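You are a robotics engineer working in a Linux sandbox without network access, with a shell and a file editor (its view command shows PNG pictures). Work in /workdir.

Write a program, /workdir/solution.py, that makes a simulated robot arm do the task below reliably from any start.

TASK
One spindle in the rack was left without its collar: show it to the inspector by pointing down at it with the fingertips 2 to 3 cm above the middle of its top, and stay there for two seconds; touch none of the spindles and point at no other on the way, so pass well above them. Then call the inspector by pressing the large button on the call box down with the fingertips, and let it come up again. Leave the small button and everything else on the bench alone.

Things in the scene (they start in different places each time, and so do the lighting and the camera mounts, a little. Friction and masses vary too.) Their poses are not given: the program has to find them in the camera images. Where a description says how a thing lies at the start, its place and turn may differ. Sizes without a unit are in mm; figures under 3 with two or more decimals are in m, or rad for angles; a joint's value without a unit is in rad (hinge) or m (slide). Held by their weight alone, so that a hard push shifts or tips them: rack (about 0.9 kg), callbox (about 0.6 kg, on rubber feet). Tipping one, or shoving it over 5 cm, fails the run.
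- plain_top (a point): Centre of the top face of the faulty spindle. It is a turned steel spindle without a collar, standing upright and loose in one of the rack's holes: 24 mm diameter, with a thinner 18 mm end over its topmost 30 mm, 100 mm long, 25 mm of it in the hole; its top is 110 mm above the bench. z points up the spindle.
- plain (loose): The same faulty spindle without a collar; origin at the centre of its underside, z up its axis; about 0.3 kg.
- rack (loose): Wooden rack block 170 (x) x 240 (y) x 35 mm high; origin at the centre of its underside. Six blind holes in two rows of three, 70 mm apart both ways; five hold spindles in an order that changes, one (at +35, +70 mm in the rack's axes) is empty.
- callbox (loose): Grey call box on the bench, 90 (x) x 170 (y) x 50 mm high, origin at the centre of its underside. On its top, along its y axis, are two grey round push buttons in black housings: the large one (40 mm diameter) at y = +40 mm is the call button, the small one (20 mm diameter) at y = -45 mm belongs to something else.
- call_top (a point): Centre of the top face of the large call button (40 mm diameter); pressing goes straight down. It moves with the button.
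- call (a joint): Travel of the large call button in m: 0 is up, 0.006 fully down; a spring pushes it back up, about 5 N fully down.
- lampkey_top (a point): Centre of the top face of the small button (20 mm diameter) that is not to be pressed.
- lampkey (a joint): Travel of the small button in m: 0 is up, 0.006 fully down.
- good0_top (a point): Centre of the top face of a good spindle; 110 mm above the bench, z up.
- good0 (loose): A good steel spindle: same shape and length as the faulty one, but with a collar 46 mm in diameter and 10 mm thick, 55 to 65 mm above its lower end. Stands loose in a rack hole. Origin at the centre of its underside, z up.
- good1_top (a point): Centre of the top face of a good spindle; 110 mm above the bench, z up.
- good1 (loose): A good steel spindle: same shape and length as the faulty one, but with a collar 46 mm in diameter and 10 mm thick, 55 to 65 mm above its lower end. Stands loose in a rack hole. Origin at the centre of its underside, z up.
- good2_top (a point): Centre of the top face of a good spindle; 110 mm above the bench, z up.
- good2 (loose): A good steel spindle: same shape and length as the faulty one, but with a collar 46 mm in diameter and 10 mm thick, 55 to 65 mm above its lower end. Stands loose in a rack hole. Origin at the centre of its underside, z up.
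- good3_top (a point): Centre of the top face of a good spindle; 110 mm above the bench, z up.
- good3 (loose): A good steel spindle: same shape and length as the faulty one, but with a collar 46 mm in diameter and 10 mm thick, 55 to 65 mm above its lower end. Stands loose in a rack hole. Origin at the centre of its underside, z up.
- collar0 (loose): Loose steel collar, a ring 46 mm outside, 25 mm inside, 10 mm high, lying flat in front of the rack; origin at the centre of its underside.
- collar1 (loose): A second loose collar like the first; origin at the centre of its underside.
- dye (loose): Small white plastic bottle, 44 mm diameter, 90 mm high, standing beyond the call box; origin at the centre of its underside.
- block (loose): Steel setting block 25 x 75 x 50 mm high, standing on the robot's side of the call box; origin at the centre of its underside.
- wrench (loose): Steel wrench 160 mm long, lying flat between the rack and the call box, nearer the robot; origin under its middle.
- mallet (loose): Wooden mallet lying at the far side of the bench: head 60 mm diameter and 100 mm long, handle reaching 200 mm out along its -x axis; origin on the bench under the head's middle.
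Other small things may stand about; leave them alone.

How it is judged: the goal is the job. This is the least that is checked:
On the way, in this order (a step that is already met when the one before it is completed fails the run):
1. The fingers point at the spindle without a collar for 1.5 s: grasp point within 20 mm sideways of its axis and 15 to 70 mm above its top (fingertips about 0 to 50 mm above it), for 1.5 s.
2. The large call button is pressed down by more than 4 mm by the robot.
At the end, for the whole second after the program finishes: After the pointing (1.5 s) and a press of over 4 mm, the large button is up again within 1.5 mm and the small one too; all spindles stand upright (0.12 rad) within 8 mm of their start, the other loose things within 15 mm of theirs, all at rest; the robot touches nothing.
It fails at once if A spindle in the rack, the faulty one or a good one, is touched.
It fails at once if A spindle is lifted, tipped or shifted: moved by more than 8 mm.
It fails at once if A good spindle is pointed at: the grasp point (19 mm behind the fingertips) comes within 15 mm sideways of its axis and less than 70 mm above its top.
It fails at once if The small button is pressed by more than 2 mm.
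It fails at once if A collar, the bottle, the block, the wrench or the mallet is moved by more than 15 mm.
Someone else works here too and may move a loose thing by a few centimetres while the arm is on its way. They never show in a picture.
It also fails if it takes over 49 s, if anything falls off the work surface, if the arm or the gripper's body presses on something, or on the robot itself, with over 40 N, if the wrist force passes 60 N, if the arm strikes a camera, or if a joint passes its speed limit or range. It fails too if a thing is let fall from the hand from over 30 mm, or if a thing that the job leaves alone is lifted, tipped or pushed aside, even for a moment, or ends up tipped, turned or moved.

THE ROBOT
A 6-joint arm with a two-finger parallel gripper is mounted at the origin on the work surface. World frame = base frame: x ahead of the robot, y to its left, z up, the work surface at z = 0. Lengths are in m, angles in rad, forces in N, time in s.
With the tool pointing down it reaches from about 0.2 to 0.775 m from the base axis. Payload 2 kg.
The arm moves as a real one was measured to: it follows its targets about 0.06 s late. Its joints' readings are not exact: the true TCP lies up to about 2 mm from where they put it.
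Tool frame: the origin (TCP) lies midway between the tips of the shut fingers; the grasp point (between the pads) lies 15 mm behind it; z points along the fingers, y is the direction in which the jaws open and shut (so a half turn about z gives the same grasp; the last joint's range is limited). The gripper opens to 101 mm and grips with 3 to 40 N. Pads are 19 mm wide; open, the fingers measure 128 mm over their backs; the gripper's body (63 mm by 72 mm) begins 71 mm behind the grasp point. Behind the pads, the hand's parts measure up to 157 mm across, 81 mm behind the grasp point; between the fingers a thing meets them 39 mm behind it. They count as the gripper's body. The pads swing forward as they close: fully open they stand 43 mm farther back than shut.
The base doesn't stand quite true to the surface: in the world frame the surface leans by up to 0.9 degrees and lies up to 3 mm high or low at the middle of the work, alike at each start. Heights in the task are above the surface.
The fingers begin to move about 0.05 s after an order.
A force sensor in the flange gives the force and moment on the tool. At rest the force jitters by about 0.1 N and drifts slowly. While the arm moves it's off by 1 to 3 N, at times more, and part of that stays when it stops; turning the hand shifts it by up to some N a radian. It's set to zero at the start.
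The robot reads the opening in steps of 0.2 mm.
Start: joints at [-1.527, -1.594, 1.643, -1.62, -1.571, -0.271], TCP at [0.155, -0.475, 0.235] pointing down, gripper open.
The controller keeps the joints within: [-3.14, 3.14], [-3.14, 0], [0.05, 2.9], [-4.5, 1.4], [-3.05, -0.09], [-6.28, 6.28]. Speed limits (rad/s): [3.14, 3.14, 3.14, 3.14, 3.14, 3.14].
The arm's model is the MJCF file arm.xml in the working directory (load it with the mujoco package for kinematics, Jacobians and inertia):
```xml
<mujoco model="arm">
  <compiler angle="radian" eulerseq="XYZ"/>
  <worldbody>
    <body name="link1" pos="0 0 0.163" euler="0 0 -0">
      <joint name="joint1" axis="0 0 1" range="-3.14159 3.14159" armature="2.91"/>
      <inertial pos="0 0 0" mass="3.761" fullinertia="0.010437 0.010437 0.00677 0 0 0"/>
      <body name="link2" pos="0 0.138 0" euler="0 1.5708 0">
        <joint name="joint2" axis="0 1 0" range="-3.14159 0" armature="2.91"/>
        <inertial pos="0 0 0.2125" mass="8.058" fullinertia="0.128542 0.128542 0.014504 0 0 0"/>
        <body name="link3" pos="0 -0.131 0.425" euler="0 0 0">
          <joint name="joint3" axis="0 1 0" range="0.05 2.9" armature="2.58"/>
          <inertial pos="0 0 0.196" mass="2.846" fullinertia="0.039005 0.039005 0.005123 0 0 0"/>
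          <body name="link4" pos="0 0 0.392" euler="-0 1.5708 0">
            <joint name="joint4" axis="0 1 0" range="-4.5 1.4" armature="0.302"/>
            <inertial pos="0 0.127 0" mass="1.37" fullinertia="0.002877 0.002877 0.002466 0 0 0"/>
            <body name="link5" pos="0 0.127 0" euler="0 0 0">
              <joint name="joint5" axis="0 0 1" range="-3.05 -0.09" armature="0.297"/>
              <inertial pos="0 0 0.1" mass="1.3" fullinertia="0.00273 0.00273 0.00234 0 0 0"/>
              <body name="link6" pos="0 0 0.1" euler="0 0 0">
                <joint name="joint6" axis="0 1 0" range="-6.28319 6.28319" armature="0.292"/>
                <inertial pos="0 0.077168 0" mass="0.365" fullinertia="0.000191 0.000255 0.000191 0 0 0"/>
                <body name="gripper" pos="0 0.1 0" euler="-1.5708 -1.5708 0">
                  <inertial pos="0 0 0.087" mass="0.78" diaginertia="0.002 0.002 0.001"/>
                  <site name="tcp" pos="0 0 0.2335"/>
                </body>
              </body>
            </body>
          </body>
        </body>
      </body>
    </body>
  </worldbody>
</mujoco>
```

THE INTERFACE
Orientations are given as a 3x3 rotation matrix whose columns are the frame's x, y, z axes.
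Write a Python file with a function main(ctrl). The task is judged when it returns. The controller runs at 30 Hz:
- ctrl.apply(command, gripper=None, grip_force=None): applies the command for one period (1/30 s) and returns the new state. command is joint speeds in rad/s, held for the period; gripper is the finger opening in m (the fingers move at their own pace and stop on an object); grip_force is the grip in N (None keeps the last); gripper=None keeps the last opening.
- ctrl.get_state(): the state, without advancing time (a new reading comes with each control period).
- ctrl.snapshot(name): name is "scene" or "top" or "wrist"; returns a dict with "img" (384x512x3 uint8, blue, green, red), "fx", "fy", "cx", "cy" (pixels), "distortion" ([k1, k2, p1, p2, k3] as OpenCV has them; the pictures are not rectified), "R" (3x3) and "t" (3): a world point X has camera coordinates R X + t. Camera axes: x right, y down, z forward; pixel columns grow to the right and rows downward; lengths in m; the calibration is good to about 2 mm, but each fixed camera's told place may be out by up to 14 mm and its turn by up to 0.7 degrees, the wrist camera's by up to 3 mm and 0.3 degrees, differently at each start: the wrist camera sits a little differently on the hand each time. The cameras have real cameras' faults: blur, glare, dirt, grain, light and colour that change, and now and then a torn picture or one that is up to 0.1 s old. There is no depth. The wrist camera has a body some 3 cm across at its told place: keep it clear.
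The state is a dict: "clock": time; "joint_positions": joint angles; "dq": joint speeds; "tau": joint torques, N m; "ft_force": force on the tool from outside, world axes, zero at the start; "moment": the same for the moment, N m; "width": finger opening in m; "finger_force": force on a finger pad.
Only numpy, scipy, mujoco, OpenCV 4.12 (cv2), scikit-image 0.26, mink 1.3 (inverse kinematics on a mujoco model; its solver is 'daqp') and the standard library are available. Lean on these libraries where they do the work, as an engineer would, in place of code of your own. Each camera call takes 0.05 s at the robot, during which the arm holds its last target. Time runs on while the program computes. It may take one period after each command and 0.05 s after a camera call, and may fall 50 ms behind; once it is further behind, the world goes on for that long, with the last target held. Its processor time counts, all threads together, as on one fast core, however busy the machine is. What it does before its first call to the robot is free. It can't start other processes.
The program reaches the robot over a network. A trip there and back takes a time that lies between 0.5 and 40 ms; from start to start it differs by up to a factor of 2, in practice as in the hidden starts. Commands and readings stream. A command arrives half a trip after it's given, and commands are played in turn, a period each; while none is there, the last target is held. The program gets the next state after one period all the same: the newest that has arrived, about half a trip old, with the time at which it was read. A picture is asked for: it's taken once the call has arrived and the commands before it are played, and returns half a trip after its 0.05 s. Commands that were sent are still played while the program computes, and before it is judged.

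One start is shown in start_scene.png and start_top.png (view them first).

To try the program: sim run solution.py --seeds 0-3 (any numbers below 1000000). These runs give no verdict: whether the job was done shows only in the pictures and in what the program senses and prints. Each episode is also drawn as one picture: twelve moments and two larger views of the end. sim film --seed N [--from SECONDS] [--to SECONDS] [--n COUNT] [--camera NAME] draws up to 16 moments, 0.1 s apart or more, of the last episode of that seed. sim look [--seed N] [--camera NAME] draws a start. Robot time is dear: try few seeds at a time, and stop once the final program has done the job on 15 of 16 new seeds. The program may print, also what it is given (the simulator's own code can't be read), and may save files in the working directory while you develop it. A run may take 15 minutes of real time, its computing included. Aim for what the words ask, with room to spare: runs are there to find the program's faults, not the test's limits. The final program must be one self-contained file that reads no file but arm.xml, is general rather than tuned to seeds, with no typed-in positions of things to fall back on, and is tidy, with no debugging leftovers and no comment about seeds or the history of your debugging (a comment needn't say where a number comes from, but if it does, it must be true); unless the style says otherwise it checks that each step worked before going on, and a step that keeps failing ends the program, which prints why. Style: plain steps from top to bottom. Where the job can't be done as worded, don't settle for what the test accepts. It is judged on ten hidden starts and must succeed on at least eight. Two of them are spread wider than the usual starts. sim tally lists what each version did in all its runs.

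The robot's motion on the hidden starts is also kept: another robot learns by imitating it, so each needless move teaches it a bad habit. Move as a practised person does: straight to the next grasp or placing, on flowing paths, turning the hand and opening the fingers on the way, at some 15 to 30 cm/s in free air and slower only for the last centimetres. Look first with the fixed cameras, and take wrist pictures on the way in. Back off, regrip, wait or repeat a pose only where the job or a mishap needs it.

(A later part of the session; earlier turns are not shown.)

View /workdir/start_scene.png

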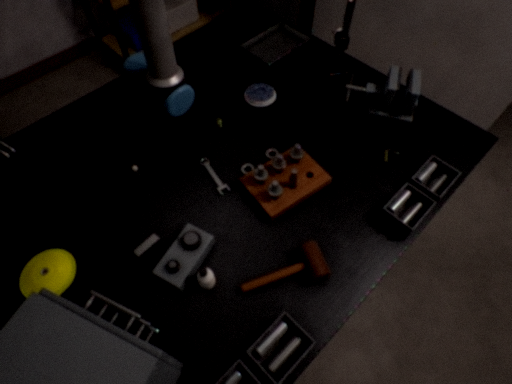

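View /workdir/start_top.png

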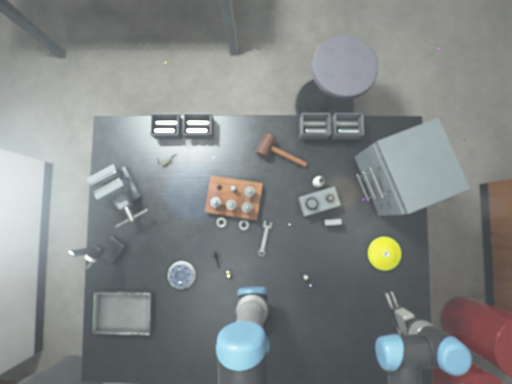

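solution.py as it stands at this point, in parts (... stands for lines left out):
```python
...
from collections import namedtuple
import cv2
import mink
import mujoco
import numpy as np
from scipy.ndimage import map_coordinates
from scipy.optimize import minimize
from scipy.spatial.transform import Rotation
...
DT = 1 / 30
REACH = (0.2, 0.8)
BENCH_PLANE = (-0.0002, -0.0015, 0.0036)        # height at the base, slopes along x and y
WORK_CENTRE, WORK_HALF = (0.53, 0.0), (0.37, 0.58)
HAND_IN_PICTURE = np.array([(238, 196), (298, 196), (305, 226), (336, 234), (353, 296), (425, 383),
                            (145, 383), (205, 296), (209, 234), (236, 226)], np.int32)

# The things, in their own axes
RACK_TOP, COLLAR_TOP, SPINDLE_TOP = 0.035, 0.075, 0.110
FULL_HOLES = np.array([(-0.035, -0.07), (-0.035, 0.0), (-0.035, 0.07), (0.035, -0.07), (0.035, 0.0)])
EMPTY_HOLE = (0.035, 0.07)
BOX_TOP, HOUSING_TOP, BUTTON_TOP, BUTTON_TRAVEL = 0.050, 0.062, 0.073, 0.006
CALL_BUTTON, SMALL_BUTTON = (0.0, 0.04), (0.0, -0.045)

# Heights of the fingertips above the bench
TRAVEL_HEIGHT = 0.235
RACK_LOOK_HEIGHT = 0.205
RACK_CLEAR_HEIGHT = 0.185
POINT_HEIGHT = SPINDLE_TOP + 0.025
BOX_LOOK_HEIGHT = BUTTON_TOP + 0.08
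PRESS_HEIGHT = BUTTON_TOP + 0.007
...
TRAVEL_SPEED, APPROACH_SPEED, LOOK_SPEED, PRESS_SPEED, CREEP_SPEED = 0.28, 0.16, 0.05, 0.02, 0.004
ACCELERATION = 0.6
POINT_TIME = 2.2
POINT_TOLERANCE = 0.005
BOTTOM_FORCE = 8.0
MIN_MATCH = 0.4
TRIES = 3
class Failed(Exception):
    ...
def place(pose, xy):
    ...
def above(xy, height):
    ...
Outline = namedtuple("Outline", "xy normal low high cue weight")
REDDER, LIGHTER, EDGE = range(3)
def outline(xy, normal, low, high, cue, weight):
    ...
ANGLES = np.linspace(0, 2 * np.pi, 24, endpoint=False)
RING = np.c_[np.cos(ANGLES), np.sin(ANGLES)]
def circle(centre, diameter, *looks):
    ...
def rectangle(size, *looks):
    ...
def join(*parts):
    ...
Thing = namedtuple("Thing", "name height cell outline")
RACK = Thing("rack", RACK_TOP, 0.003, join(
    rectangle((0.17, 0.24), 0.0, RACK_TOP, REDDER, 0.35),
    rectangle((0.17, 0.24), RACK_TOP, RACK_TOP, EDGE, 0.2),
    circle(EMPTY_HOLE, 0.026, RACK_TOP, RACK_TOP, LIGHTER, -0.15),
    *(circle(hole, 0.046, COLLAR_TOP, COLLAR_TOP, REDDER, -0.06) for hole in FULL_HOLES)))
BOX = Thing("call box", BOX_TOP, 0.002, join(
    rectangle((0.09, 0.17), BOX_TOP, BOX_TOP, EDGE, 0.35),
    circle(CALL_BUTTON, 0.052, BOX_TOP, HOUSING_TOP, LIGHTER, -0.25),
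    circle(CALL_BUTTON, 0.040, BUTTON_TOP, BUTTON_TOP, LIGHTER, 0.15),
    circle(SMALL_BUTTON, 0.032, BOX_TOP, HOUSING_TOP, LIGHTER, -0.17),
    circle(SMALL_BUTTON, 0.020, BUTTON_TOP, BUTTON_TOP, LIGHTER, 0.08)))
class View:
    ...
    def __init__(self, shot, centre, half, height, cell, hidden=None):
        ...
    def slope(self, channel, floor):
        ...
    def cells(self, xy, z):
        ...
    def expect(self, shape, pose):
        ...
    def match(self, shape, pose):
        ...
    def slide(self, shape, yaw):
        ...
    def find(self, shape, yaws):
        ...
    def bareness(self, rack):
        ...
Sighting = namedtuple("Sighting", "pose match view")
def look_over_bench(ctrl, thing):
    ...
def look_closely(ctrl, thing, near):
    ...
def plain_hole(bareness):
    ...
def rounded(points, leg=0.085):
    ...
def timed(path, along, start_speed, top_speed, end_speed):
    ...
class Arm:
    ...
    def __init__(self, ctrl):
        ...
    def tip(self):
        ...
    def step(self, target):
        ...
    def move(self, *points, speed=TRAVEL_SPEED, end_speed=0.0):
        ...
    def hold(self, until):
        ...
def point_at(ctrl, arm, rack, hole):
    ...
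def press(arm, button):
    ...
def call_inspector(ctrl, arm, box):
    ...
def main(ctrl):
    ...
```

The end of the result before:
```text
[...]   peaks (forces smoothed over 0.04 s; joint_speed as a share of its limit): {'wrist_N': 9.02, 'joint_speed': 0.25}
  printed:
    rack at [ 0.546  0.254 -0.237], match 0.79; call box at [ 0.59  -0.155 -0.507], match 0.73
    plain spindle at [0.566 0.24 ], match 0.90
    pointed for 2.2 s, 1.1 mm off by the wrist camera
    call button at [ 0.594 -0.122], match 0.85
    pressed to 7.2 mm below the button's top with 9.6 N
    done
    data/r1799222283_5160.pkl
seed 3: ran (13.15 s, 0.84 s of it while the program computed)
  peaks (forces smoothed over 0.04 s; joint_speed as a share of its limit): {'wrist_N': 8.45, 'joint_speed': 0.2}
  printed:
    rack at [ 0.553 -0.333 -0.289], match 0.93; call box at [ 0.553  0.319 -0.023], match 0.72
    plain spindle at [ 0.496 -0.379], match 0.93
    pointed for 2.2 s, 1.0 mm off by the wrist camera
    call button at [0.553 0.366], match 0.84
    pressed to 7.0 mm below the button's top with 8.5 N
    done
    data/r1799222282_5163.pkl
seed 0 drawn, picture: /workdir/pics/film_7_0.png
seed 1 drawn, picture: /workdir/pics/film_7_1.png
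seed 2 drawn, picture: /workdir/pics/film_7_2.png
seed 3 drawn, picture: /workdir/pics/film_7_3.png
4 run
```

```bash
cd /workdir; cat > an.py <<'E'
import sys,pickle,glob,numpy as np,mujoco,cv2
import solution as S
m=mujoco.MjModel.from_xml_path('arm.xml'); D=mujoco.MjData(m)
def fk(q):
    D.qpos[:]=q; mujoco.mj_kinematics(m,D); return D.site_xpos[0].copy()
def load(f):
    shots,st=pickle.load(open(f,'rb'))
    t=np.array([s['clock'] for _,s in st]); P=np.array([fk(s['joint_positions']) for _,s in st]); F=np.array([s['ft_force'] for _,s in st])
    return shots,st,t,P,F
def plot(ser,W=900,H=260,xl=None,yl=None):
    im=np.full((H,W,3),255,np.uint8)
    for (x,y),c in zip(ser,[(200,0,0),(0,0,220),(0,150,0),(0,0,0)]*4):
        pts=np.c_[(x-xl[0])/(xl[1]-xl[0])*W,H-(y-yl[0])/(yl[1]-yl[0])*H].astype(np.int32)
        cv2.polylines(im,[pts],False,c,1,cv2.LINE_AA)
    cv2.putText(im,'x%s y%s'%(xl,yl),(5,15),0,.5,(0,0,0)); return im
if __name__=='__main__':
    rows=[]
    for f in sys.argv[1:]:
        shots,st,t,P,F=load(f)
        v=np.linalg.norm(np.diff(P,axis=0),axis=1)/np.maximum(np.diff(t),1e-3)
        k=P[:,2].argmin(); sl=slice(k-45,k+25); z=(P[:,2]-[S.above(p[:2],0)[2] for p in P])*1000
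        rows.append(np.hstack([plot([(t[1:],v),(t,P[:,2])],xl=(0,14),yl=(0,.35)),plot([(z[k-45:k+1],F[k-45:k+1,2]),(z[k:],F[k:,2])],xl=(64,90),yl=(-3,12))]))
    cv2.imwrite('v.png',np.vstack(rows))
E
python an.py data/r*.pkl; python - <<'E'
from an import *
f=sorted(glob.glob('data/r*'))[0]
shots,st,t,P,F=load(f); k=P[:,2].argmin(); np.set_printoptions(suppress=True,precision=2)
print(np.c_[t,P[:,2]*1000,F][k-40:k+15])
E
```

View /workdir/v.png

View /workdir/pics/film_7_3.png

```text
[[  9.72  90.39  -1.65  -0.47  -0.75]
 [  9.75  86.98  -0.89   0.13  -0.24]
 [  9.78  84.23  -2.08   0.32  -0.66]
 [  9.82  82.17  -1.26   0.22  -0.72]
 [  9.85  80.76  -1.54  -0.35  -0.49]
 [  9.88  79.86  -1.45  -0.3   -0.09]
 [  9.92  79.18  -1.68   0.02   0.02]
 [  9.95  78.59  -1.66  -0.19   0.31]
 [  9.98  77.98  -1.75  -0.46  -0.4 ]
 [ 10.02  77.34  -1.74   0.54  -0.29]
 [ 10.05  76.7   -1.7    0.52  -0.35]
 [ 10.08  76.05  -1.67   0.43  -0.49]
 [ 10.12  75.38  -2.     0.33  -0.34]
 [ 10.15  74.73  -1.77   0.04  -0.25]
 [ 10.18  74.06  -1.72   0.07  -0.15]
 [ 10.22  73.38  -1.72  -0.24  -0.16]
 [ 10.25  72.72  -1.68  -0.5   -0.38]
 [ 10.28  72.07  -2.27  -0.95   1.66]
 [ 10.32  71.48  -2.68  -0.94   1.55]
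 [ 10.35  70.93  -2.84  -0.51   1.79]
 [ 10.38  70.46  -3.02  -0.25   2.1 ]
 [ 10.42  70.02  -3.47  -0.73   2.07]
 [ 10.45  69.62  -3.57  -0.51   2.51]
 [ 10.48  69.23  -3.83  -0.56   2.74]
 [ 10.52  68.88  -3.7   -0.57   3.29]
 [ 10.55  68.57  -3.55  -0.34   3.42]
 [ 10.58  68.32  -3.19  -0.42   3.39]
 [ 10.62  68.11  -3.9   -0.88   3.34]
 [ 10.65  67.91  -4.03  -0.5    3.25]
 [ 10.68  67.72  -3.79  -0.67   3.48]
 [ 10.72  67.53  -3.48  -0.89   3.5 ]
 [ 10.75  67.33  -3.53  -0.63   3.63]
 [ 10.78  67.15  -3.92  -0.62   3.9 ]
 [ 10.82  66.98  -3.65  -0.62   4.38]
 [ 10.85  66.82  -3.55  -0.66   4.14]
 [ 10.88  66.7   -3.85  -0.82   4.34]
 [ 10.92  66.57  -4.09  -1.03   4.58]
 [ 10.95  66.44  -4.04  -0.53   4.47]
 [ 10.98  66.33  -4.24  -0.91   6.46]
 [ 11.02  66.28  -5.13  -1.25   7.84]
 [ 11.05  66.27  -5.19  -1.25   8.32]
 [ 11.08  66.44  -3.7   -0.51   3.81]
 [ 11.12  66.88  -2.85  -0.29   3.3 ]
 [ 11.15  67.89  -2.34  -0.62   2.47]
 [ 11.18  69.56  -1.53   1.02   1.36]
 [ 11.22  71.91  -1.71   0.05   0.98]
 [ 11.25  74.86  -2.36   0.88  -1.63]
 [ 11.28  78.45  -2.2   -0.14  -2.38]
 [ 11.32  82.74  -2.9    0.04  -2.  ]
 [ 11.35  87.62  -1.8    0.64  -0.64]
 [ 11.38  92.81  -1.42   0.45  -0.11]
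 [ 11.42  98.09  -1.22   0.03  -0.65]
 [ 11.45 103.38  -3.06   0.27  -0.71]
 [ 11.48 108.64  -3.18   0.43  -1.66]
 [ 11.52 113.87  -1.69   0.55  -0.84]]
```

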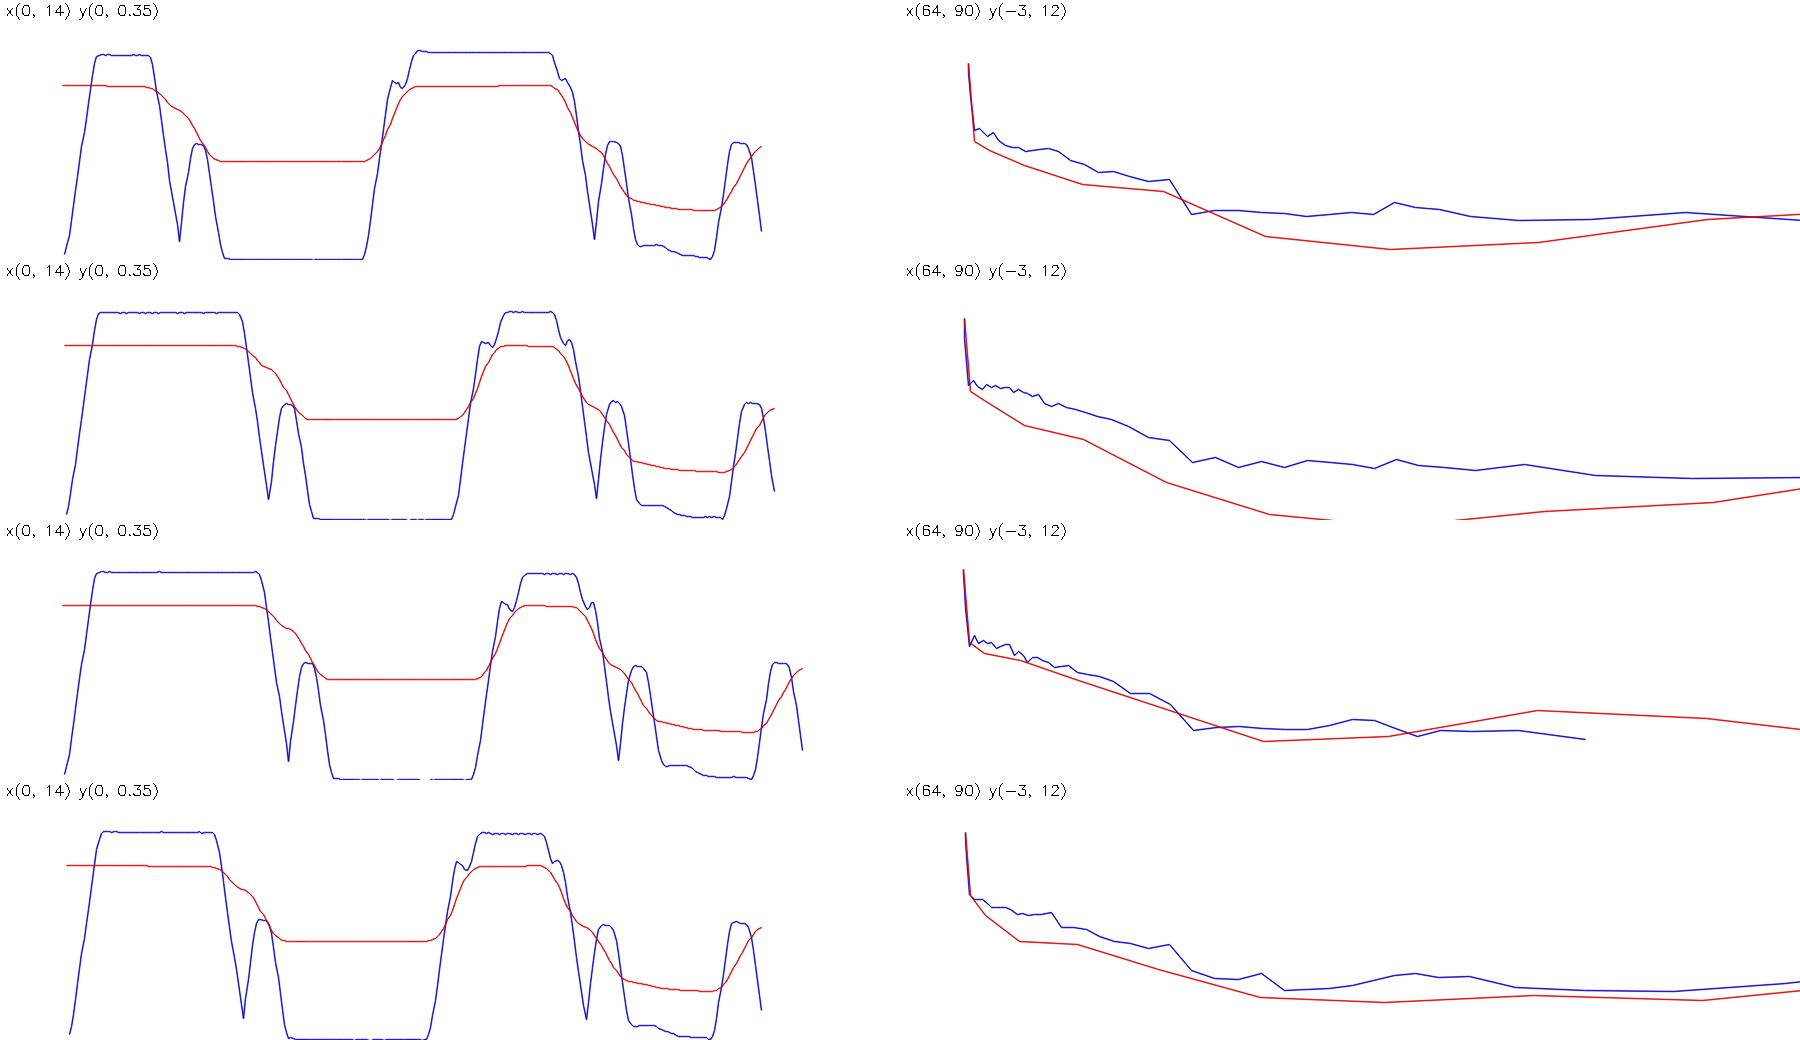

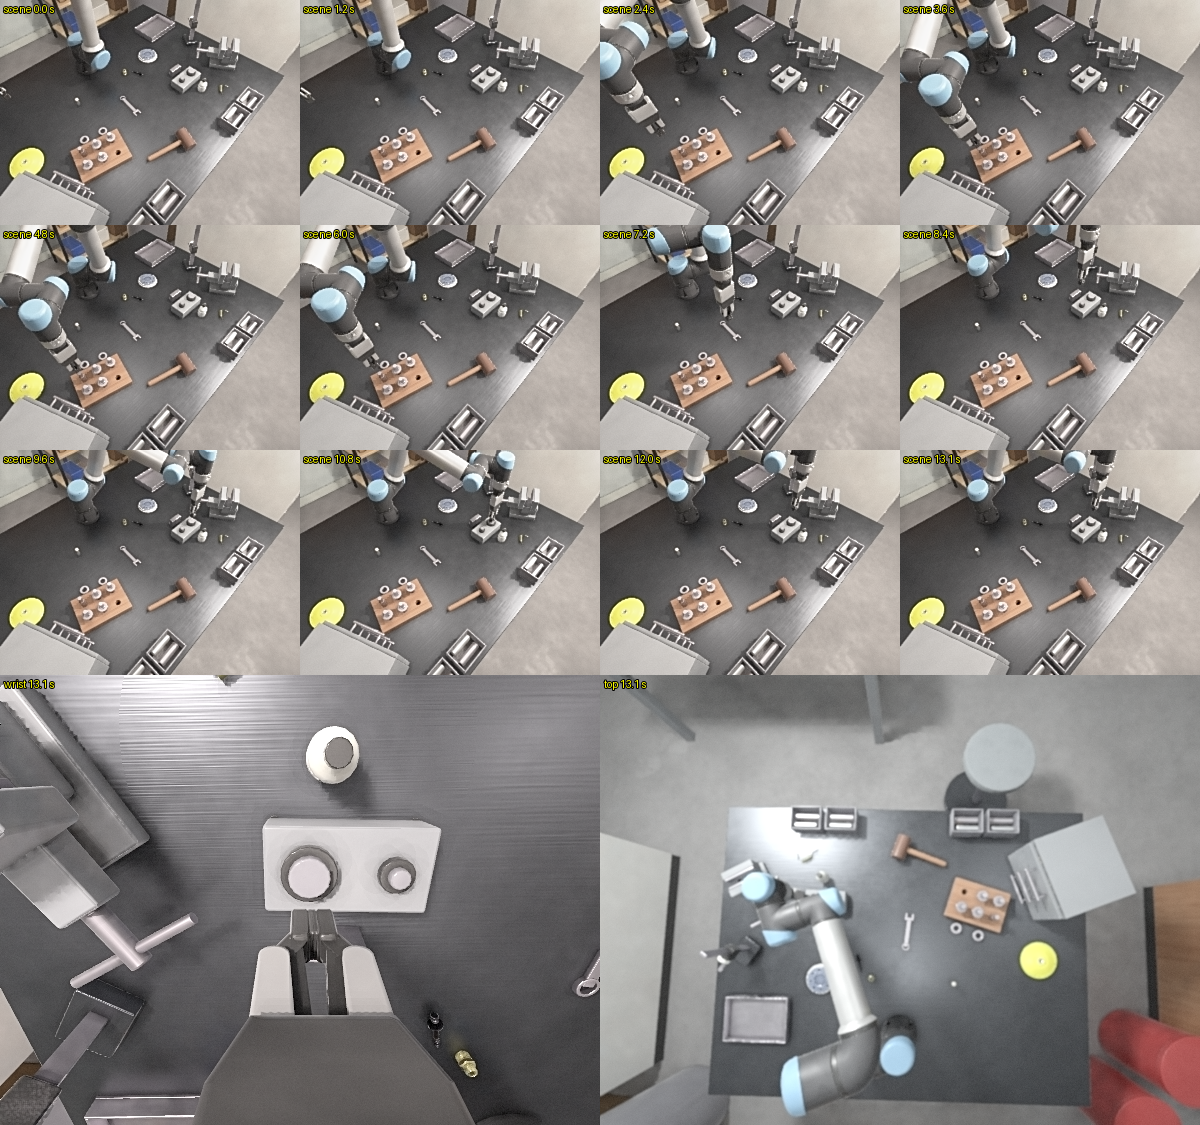

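```bash
cd /workdir; sed -i 's/0.050, 0.062, 0.073, 0.006/0.050, 0.062, 0.072, 0.006/' solution.py; cat > an2.py <<'E'
from an import *
from solution import *
np.set_printoptions(suppress=True,precision=3,linewidth=200)
def draw(c,P,im,col,z=1,o=(0,0)):
    K=np.array([[c['fx'],0,c['cx']],[0,c['fy'],c['cy']],[0,0,1]])
    for u in cv2.projectPoints(np.array(P,float),cv2.Rodrigues(c['R'])[0],c['t'],K,c['distortion'])[0][:,0]:
        cv2.circle(im,tuple(((u-o+.5)*z).astype(int)),1,col,-1)
class C:
    def __init__(s,c): s.c=c
    def snapshot(s,n): return s.c
rows=[]
for f in sys.argv[1:]:
    shots,st,t,P,F=load(f)
    r=look_over_bench(C(shots[0][2]),RACK); b=look_over_bench(C(shots[0][2]),BOX)
    W=[s for s in shots if s[0]=='wrist']; b0=r.view.bareness(r.pose)
    print(f,'top',b0)
    ims=[]
    for i,(n,k,c) in enumerate(W):
        isr=np.linalg.norm(P[k-1,:2]-r.pose[:2])<np.linalg.norm(P[k-1,:2]-place(b.pose,CALL_BUTTON))+.03
        try: s=look_closely(C(c),RACK if isr else BOX,(r if isr else b).pose)
        except Failed: print('  fail',i); continue
        im=cv2.resize(c['img'][40:290,130:400],None,fx=2,fy=2,interpolation=cv2.INTER_CUBIC)
        if isr:
            print('  ',i,s.pose,'%.2f'%s.match,s.view.bareness(s.pose))
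            draw(c,[above(p,.11) for p in place(s.pose,FULL_HOLES[b0.argmax()]+.009*RING)],im,(0,0,255),2,(130,40))
        else:
            zs=np.arange(.060,.082,.001); m=[s.view.match(circle(CALL_BUTTON,.04,z,z,LIGHTER,1),s.pose) for z in zs]
            print('  ',i,s.pose,'%.2f'%s.match,'z',zs[np.argmax(m)].round(3),np.array(m)[[6,12]],'shift',s.pose-b.pose)
            draw(c,[above(p,.072) for p in place(s.pose,CALL_BUTTON+.02*RING)],im,(0,0,255),2,(130,40))
        draw(c,[P[k-1]+(.0095,y,0) for y in (-.014,0,.014)],im,(0,255,0),2,(130,40))
        if i in (0,2,7): ims.append(im)
    rows.append(np.hstack(ims))
cv2.imwrite('v.png',np.vstack(rows))
E
python an2.py data/r*.pkl
python - <<'E'
import pickle,glob,cv2,numpy as np
d=pickle.load(open(sorted(glob.glob('data/g*'))[0],'rb'))
a=cv2.resize(d['top'][0]['img'][140:240,330:430],None,fx=8,fy=8,interpolation=cv2.INTER_CUBIC)
b=cv2.resize(d['scene'][0]['img'][284:384,70:170],None,fx=8,fy=8,interpolation=cv2.INTER_CUBIC)
cv2.imwrite('v0.png',np.hstack([a,cv2.convertScaleAbs(b,alpha=1.8)]))
E
```

View /workdir/v.png

View /workdir/v0.png

```text
data/r1799222282_5163.pkl top [ 0.148  0.     0.001 -0.004 -0.001]
   0 [ 0.549 -0.321 -0.271] 0.93 [ 0.183 -0.001 -0.     0.     0.   ]
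   1 [ 0.549 -0.32  -0.277] 0.91 [ 0.197 -0.001  0.    -0.001  0.   ]
   2 [ 0.549 -0.32  -0.276] 0.91 [ 0.196 -0.001  0.    -0.     0.   ]
   3 [ 0.549 -0.32  -0.279] 0.91 [ 0.193 -0.001  0.    -0.001  0.   ]
   4 [ 0.549 -0.32  -0.277] 0.91 [ 0.195 -0.001  0.    -0.001  0.   ]
   5 [ 0.549 -0.32  -0.276] 0.91 [ 0.196 -0.001  0.    -0.001  0.   ]
   6 [ 0.549 -0.32  -0.276] 0.91 [ 0.196 -0.001  0.    -0.001  0.   ]
   7 [ 0.552  0.326 -0.018] 0.87 z 0.067 [0.989 0.882] shift [-0.001  0.007  0.004]
data/r1799222283_5159.pkl top [ 0.001  0.148 -0.001 -0.006  0.   ]
   0 [ 0.45   0.192 -0.521] 0.80 [ 0.002  0.075 -0.003 -0.     0.   ]
   1 [ 0.449  0.192 -0.53 ] 0.79 [ 0.001  0.132 -0.005  0.    -0.002]
   2 [ 0.449  0.192 -0.533] 0.79 [ 0.     0.132 -0.005  0.    -0.002]
   3 [ 0.449  0.193 -0.532] 0.83 [ 0.001  0.182 -0.007  0.    -0.001]
   4 [ 0.449  0.192 -0.531] 0.82 [ 0.     0.172 -0.006  0.    -0.002]
   5 [ 0.449  0.192 -0.531] 0.79 [ 0.     0.133 -0.005  0.001 -0.002]
   6 [ 0.449  0.192 -0.53 ] 0.79 [ 0.     0.133 -0.006  0.    -0.003]
   7 [ 0.469 -0.187  0.1  ] 0.89 z 0.07 [0.927 0.975] shift [-0.009 -0.002  0.036]
data/r1799222283_5160.pkl top [ 0.001 -0.014 -0.021  0.     0.199]
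   0 [ 0.531  0.248 -0.222] 0.90 [ 0.     0.    -0.003  0.     0.15 ]
   1 [ 0.531  0.248 -0.222] 0.87 [ 0.     0.    -0.002  0.     0.178]
   2 [ 0.531  0.248 -0.224] 0.86 [ 0.     0.     0.    -0.001  0.182]
   3 [ 0.531  0.248 -0.222] 0.87 [ 0.     0.    -0.002  0.     0.177]
   4 [ 0.531  0.248 -0.222] 0.87 [ 0.     0.    -0.002  0.     0.178]
   5 [ 0.531  0.248 -0.223] 0.86 [ 0.     0.     0.    -0.001  0.184]
   6 [ 0.531  0.248 -0.222] 0.87 [ 0.     0.    -0.002  0.     0.177]
   7 [ 0.576 -0.158 -0.488] 0.87 z 0.07 [0.949 0.985] shift [-0.014 -0.003  0.017]
data/r1799222283_5162.pkl top [-0.011 -0.012  0.     0.167  0.003]
   0 [ 0.619 -0.145  0.822] 0.89 [-0.002  0.     0.     0.197  0.   ]
   1 [ 0.619 -0.145  0.827] 0.87 [ 0.     0.     0.     0.093 -0.093]
   2 [ 0.619 -0.145  0.823] 0.89 [ 0.     0.     0.     0.092 -0.092]
   3 [ 0.619 -0.145  0.822] 0.89 [ 0.     0.     0.     0.092 -0.092]
   4 [ 0.619 -0.145  0.822] 0.89 [ 0.     0.     0.     0.092 -0.092]
   5 [ 0.619 -0.145  0.822] 0.89 [ 0.     0.     0.     0.094 -0.094]
   6 [ 0.619 -0.145  0.822] 0.89 [ 0.     0.     0.     0.091 -0.091]
   7 [0.657 0.194 0.141] 0.80 z 0.07 [0.932 0.951] shift [ 0.01  -0.015  0.026]
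```

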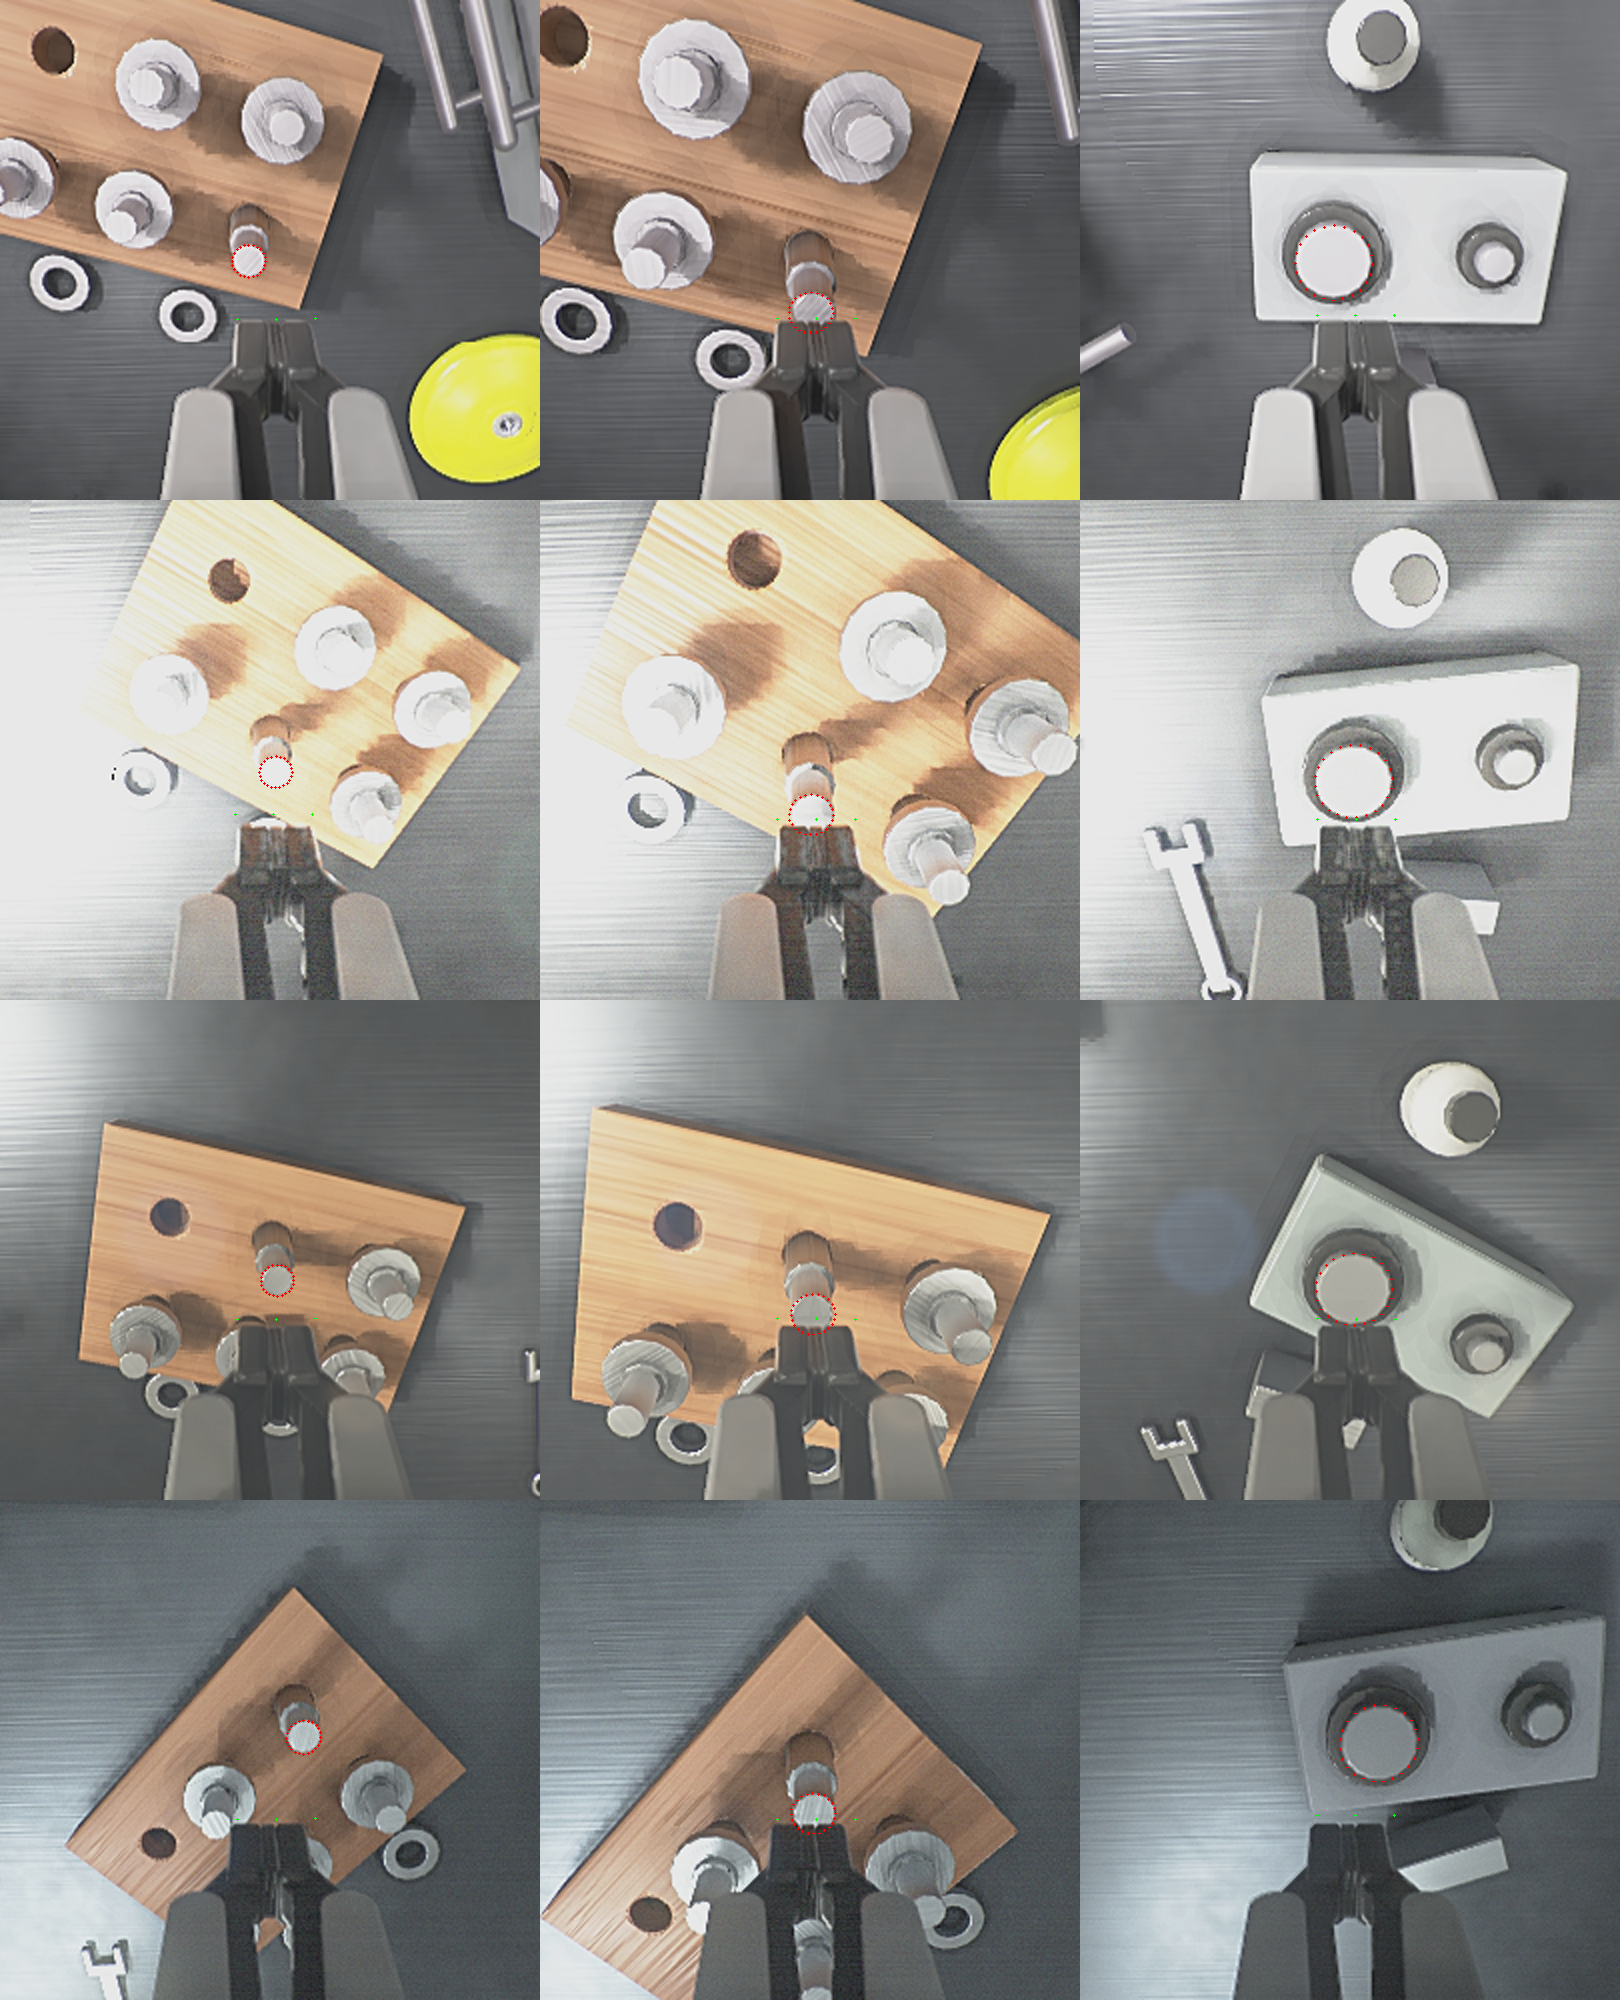

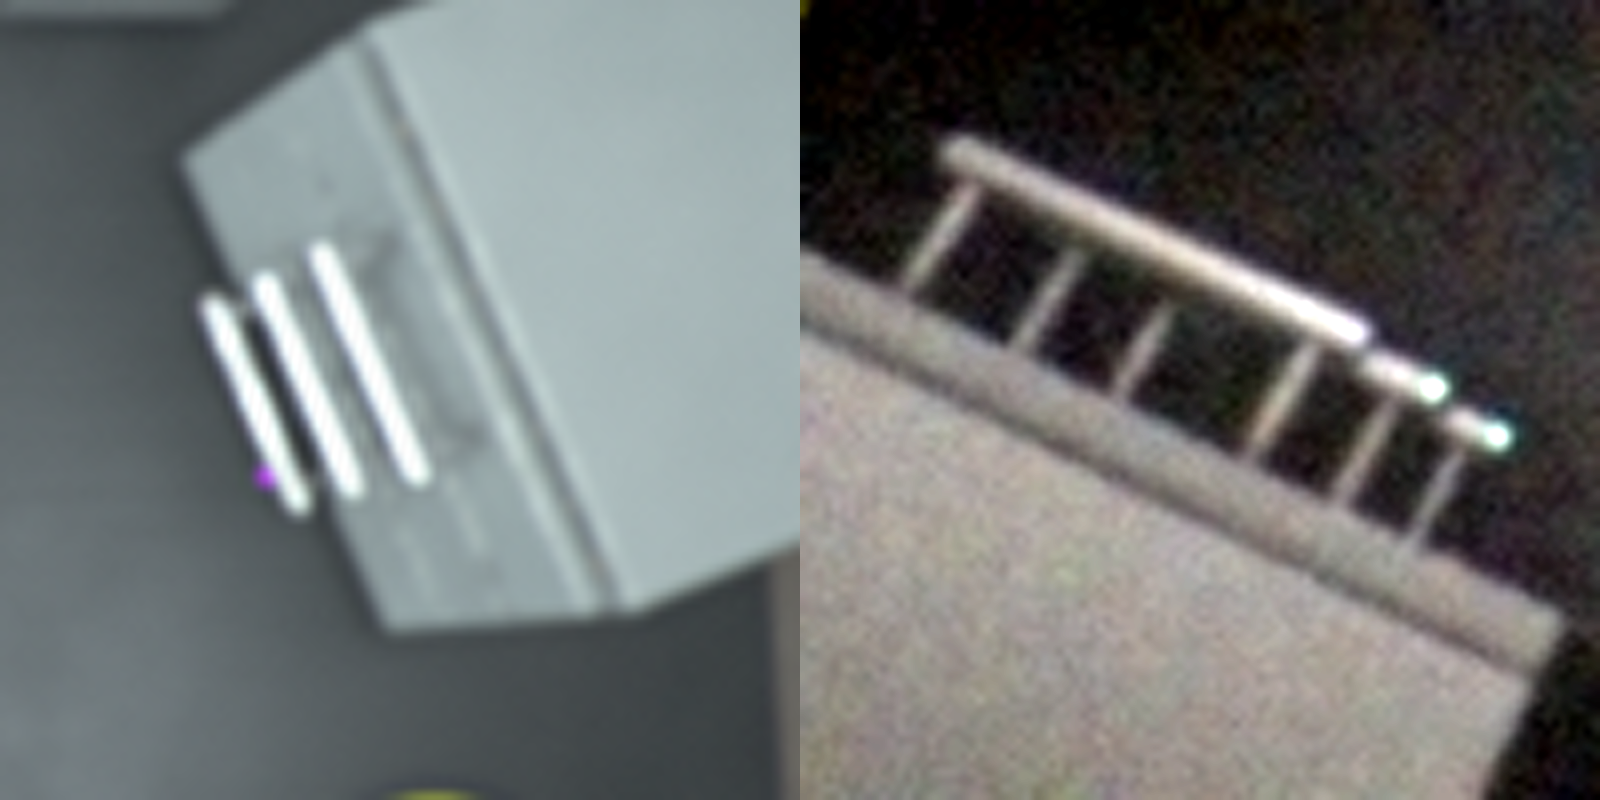

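```bash
cd /workdir; python - <<'E'
import pickle,glob,cv2,numpy as np
d=pickle.load(open(sorted(glob.glob('data/g*'))[0],'rb'))
def n(c,p):
    K=np.array([[c['fx'],0,c['cx']],[0,c['fy'],c['cy']],[0,0,1]])
    return np.c_[c['R'],c['t']],cv2.undistortPoints(np.array(p,float)[:,None]-.5,K,c['distortion'])[:,0].T
A,a=n(d['top'][0],[(369.7,170.6),(382.5,200),(375.6,144.4),(356,177)]);B,b=n(d['scene'][0],[(140.6,325.5),(88.1,302.7),(165,361.5),(158,338.5)])
X=cv2.triangulatePoints(A,B,a,b);print((X[:3]/X[3]).T.round(3))
E
python - <<'E'
import sys; sys.path.insert(0,'/workdir')
import os; os.chdir('/workdir')
import subprocess,cv2,pickle,glob,numpy as np
from solution import *
cal=pickle.load(open(sorted(glob.glob('data/g*'))[0],'rb'))
for s in range(2,22):
    p=subprocess.run(['sim','look','--seed',str(s),'--camera','scene'],capture_output=True,text=True).stdout.split()[-1]; os.rename(p,'looks/scene_%d.png'%s)
    o=[]
    for th in (RACK,BOX):
        r=[View(dict(cal[n][0],img=cv2.imread('looks/%s_%d.png'%(n,s))),WORK_CENTRE,WORK_HALF,th.height,.004).find(th.outline,np.radians(np.arange(-180,180,8))) for n in ('top','scene')]
        o.append('%.2f %.2f d=%.3f dy=%.2f'%(r[0][1],r[1][1],np.linalg.norm(r[0][0][:2]-r[1][0][:2]),r[0][0][2]-r[1][0][2]))
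    print(s,' | '.join(o))
E
```

```text
[[ 0.674 -0.45   0.222]
 [ 0.56  -0.495  0.22 ]
 [ 0.767 -0.458  0.261]
 [ 0.674 -0.447  0.083]]
2 0.80 0.62 d=0.053 dy=-0.05 | 0.72 0.72 d=0.031 dy=-0.02
3 0.94 0.72 d=0.051 dy=-3.20 | 0.72 0.62 d=0.084 dy=-0.04
4 0.92 0.76 d=0.015 dy=0.00 | 0.77 0.69 d=0.006 dy=-0.01
5 0.94 0.71 d=0.042 dy=-0.00 | 0.72 0.55 d=0.042 dy=-0.01
6 0.85 0.62 d=0.020 dy=-0.03 | 0.70 0.51 d=0.014 dy=-0.04
7 0.93 0.67 d=0.049 dy=-0.07 | 0.73 0.68 d=0.082 dy=-0.08
8 0.94 0.66 d=0.005 dy=-0.02 | 0.71 0.64 d=0.004 dy=0.02
9 0.81 0.76 d=0.031 dy=0.02 | 0.59 0.47 d=0.019 dy=-0.01
10 0.93 0.69 d=0.084 dy=-0.07 | 0.75 0.61 d=0.050 dy=-0.07
11 0.83 0.64 d=0.041 dy=0.03 | 0.49 0.68 d=0.019 dy=0.02
12 0.93 0.82 d=0.023 dy=0.03 | 0.74 0.64 d=0.020 dy=0.03
13 0.90 0.83 d=0.020 dy=0.03 | 0.61 0.62 d=0.013 dy=0.02
14 0.86 0.46 d=0.046 dy=-0.05 | 0.74 0.57 d=0.060 dy=-0.02
15 0.94 0.80 d=0.048 dy=-0.04 | 0.65 0.80 d=0.031 dy=-0.04
16 0.75 0.83 d=0.022 dy=-0.02 | 0.75 0.69 d=0.033 dy=-0.01
17 0.87 0.70 d=0.032 dy=-0.01 | 0.75 0.74 d=0.018 dy=-0.04
18 0.89 0.77 d=0.040 dy=-0.01 | 0.64 0.67 d=0.053 dy=-0.03
19 0.93 0.69 d=0.019 dy=0.02 | 0.78 0.65 d=0.009 dy=0.04
20 0.92 0.79 d=0.038 dy=-0.06 | 0.70 0.71 d=0.055 dy=-0.08
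21 0.90 0.64 d=0.032 dy=-0.06 | 0.78 0.72 d=0.019 dy=-0.07
```

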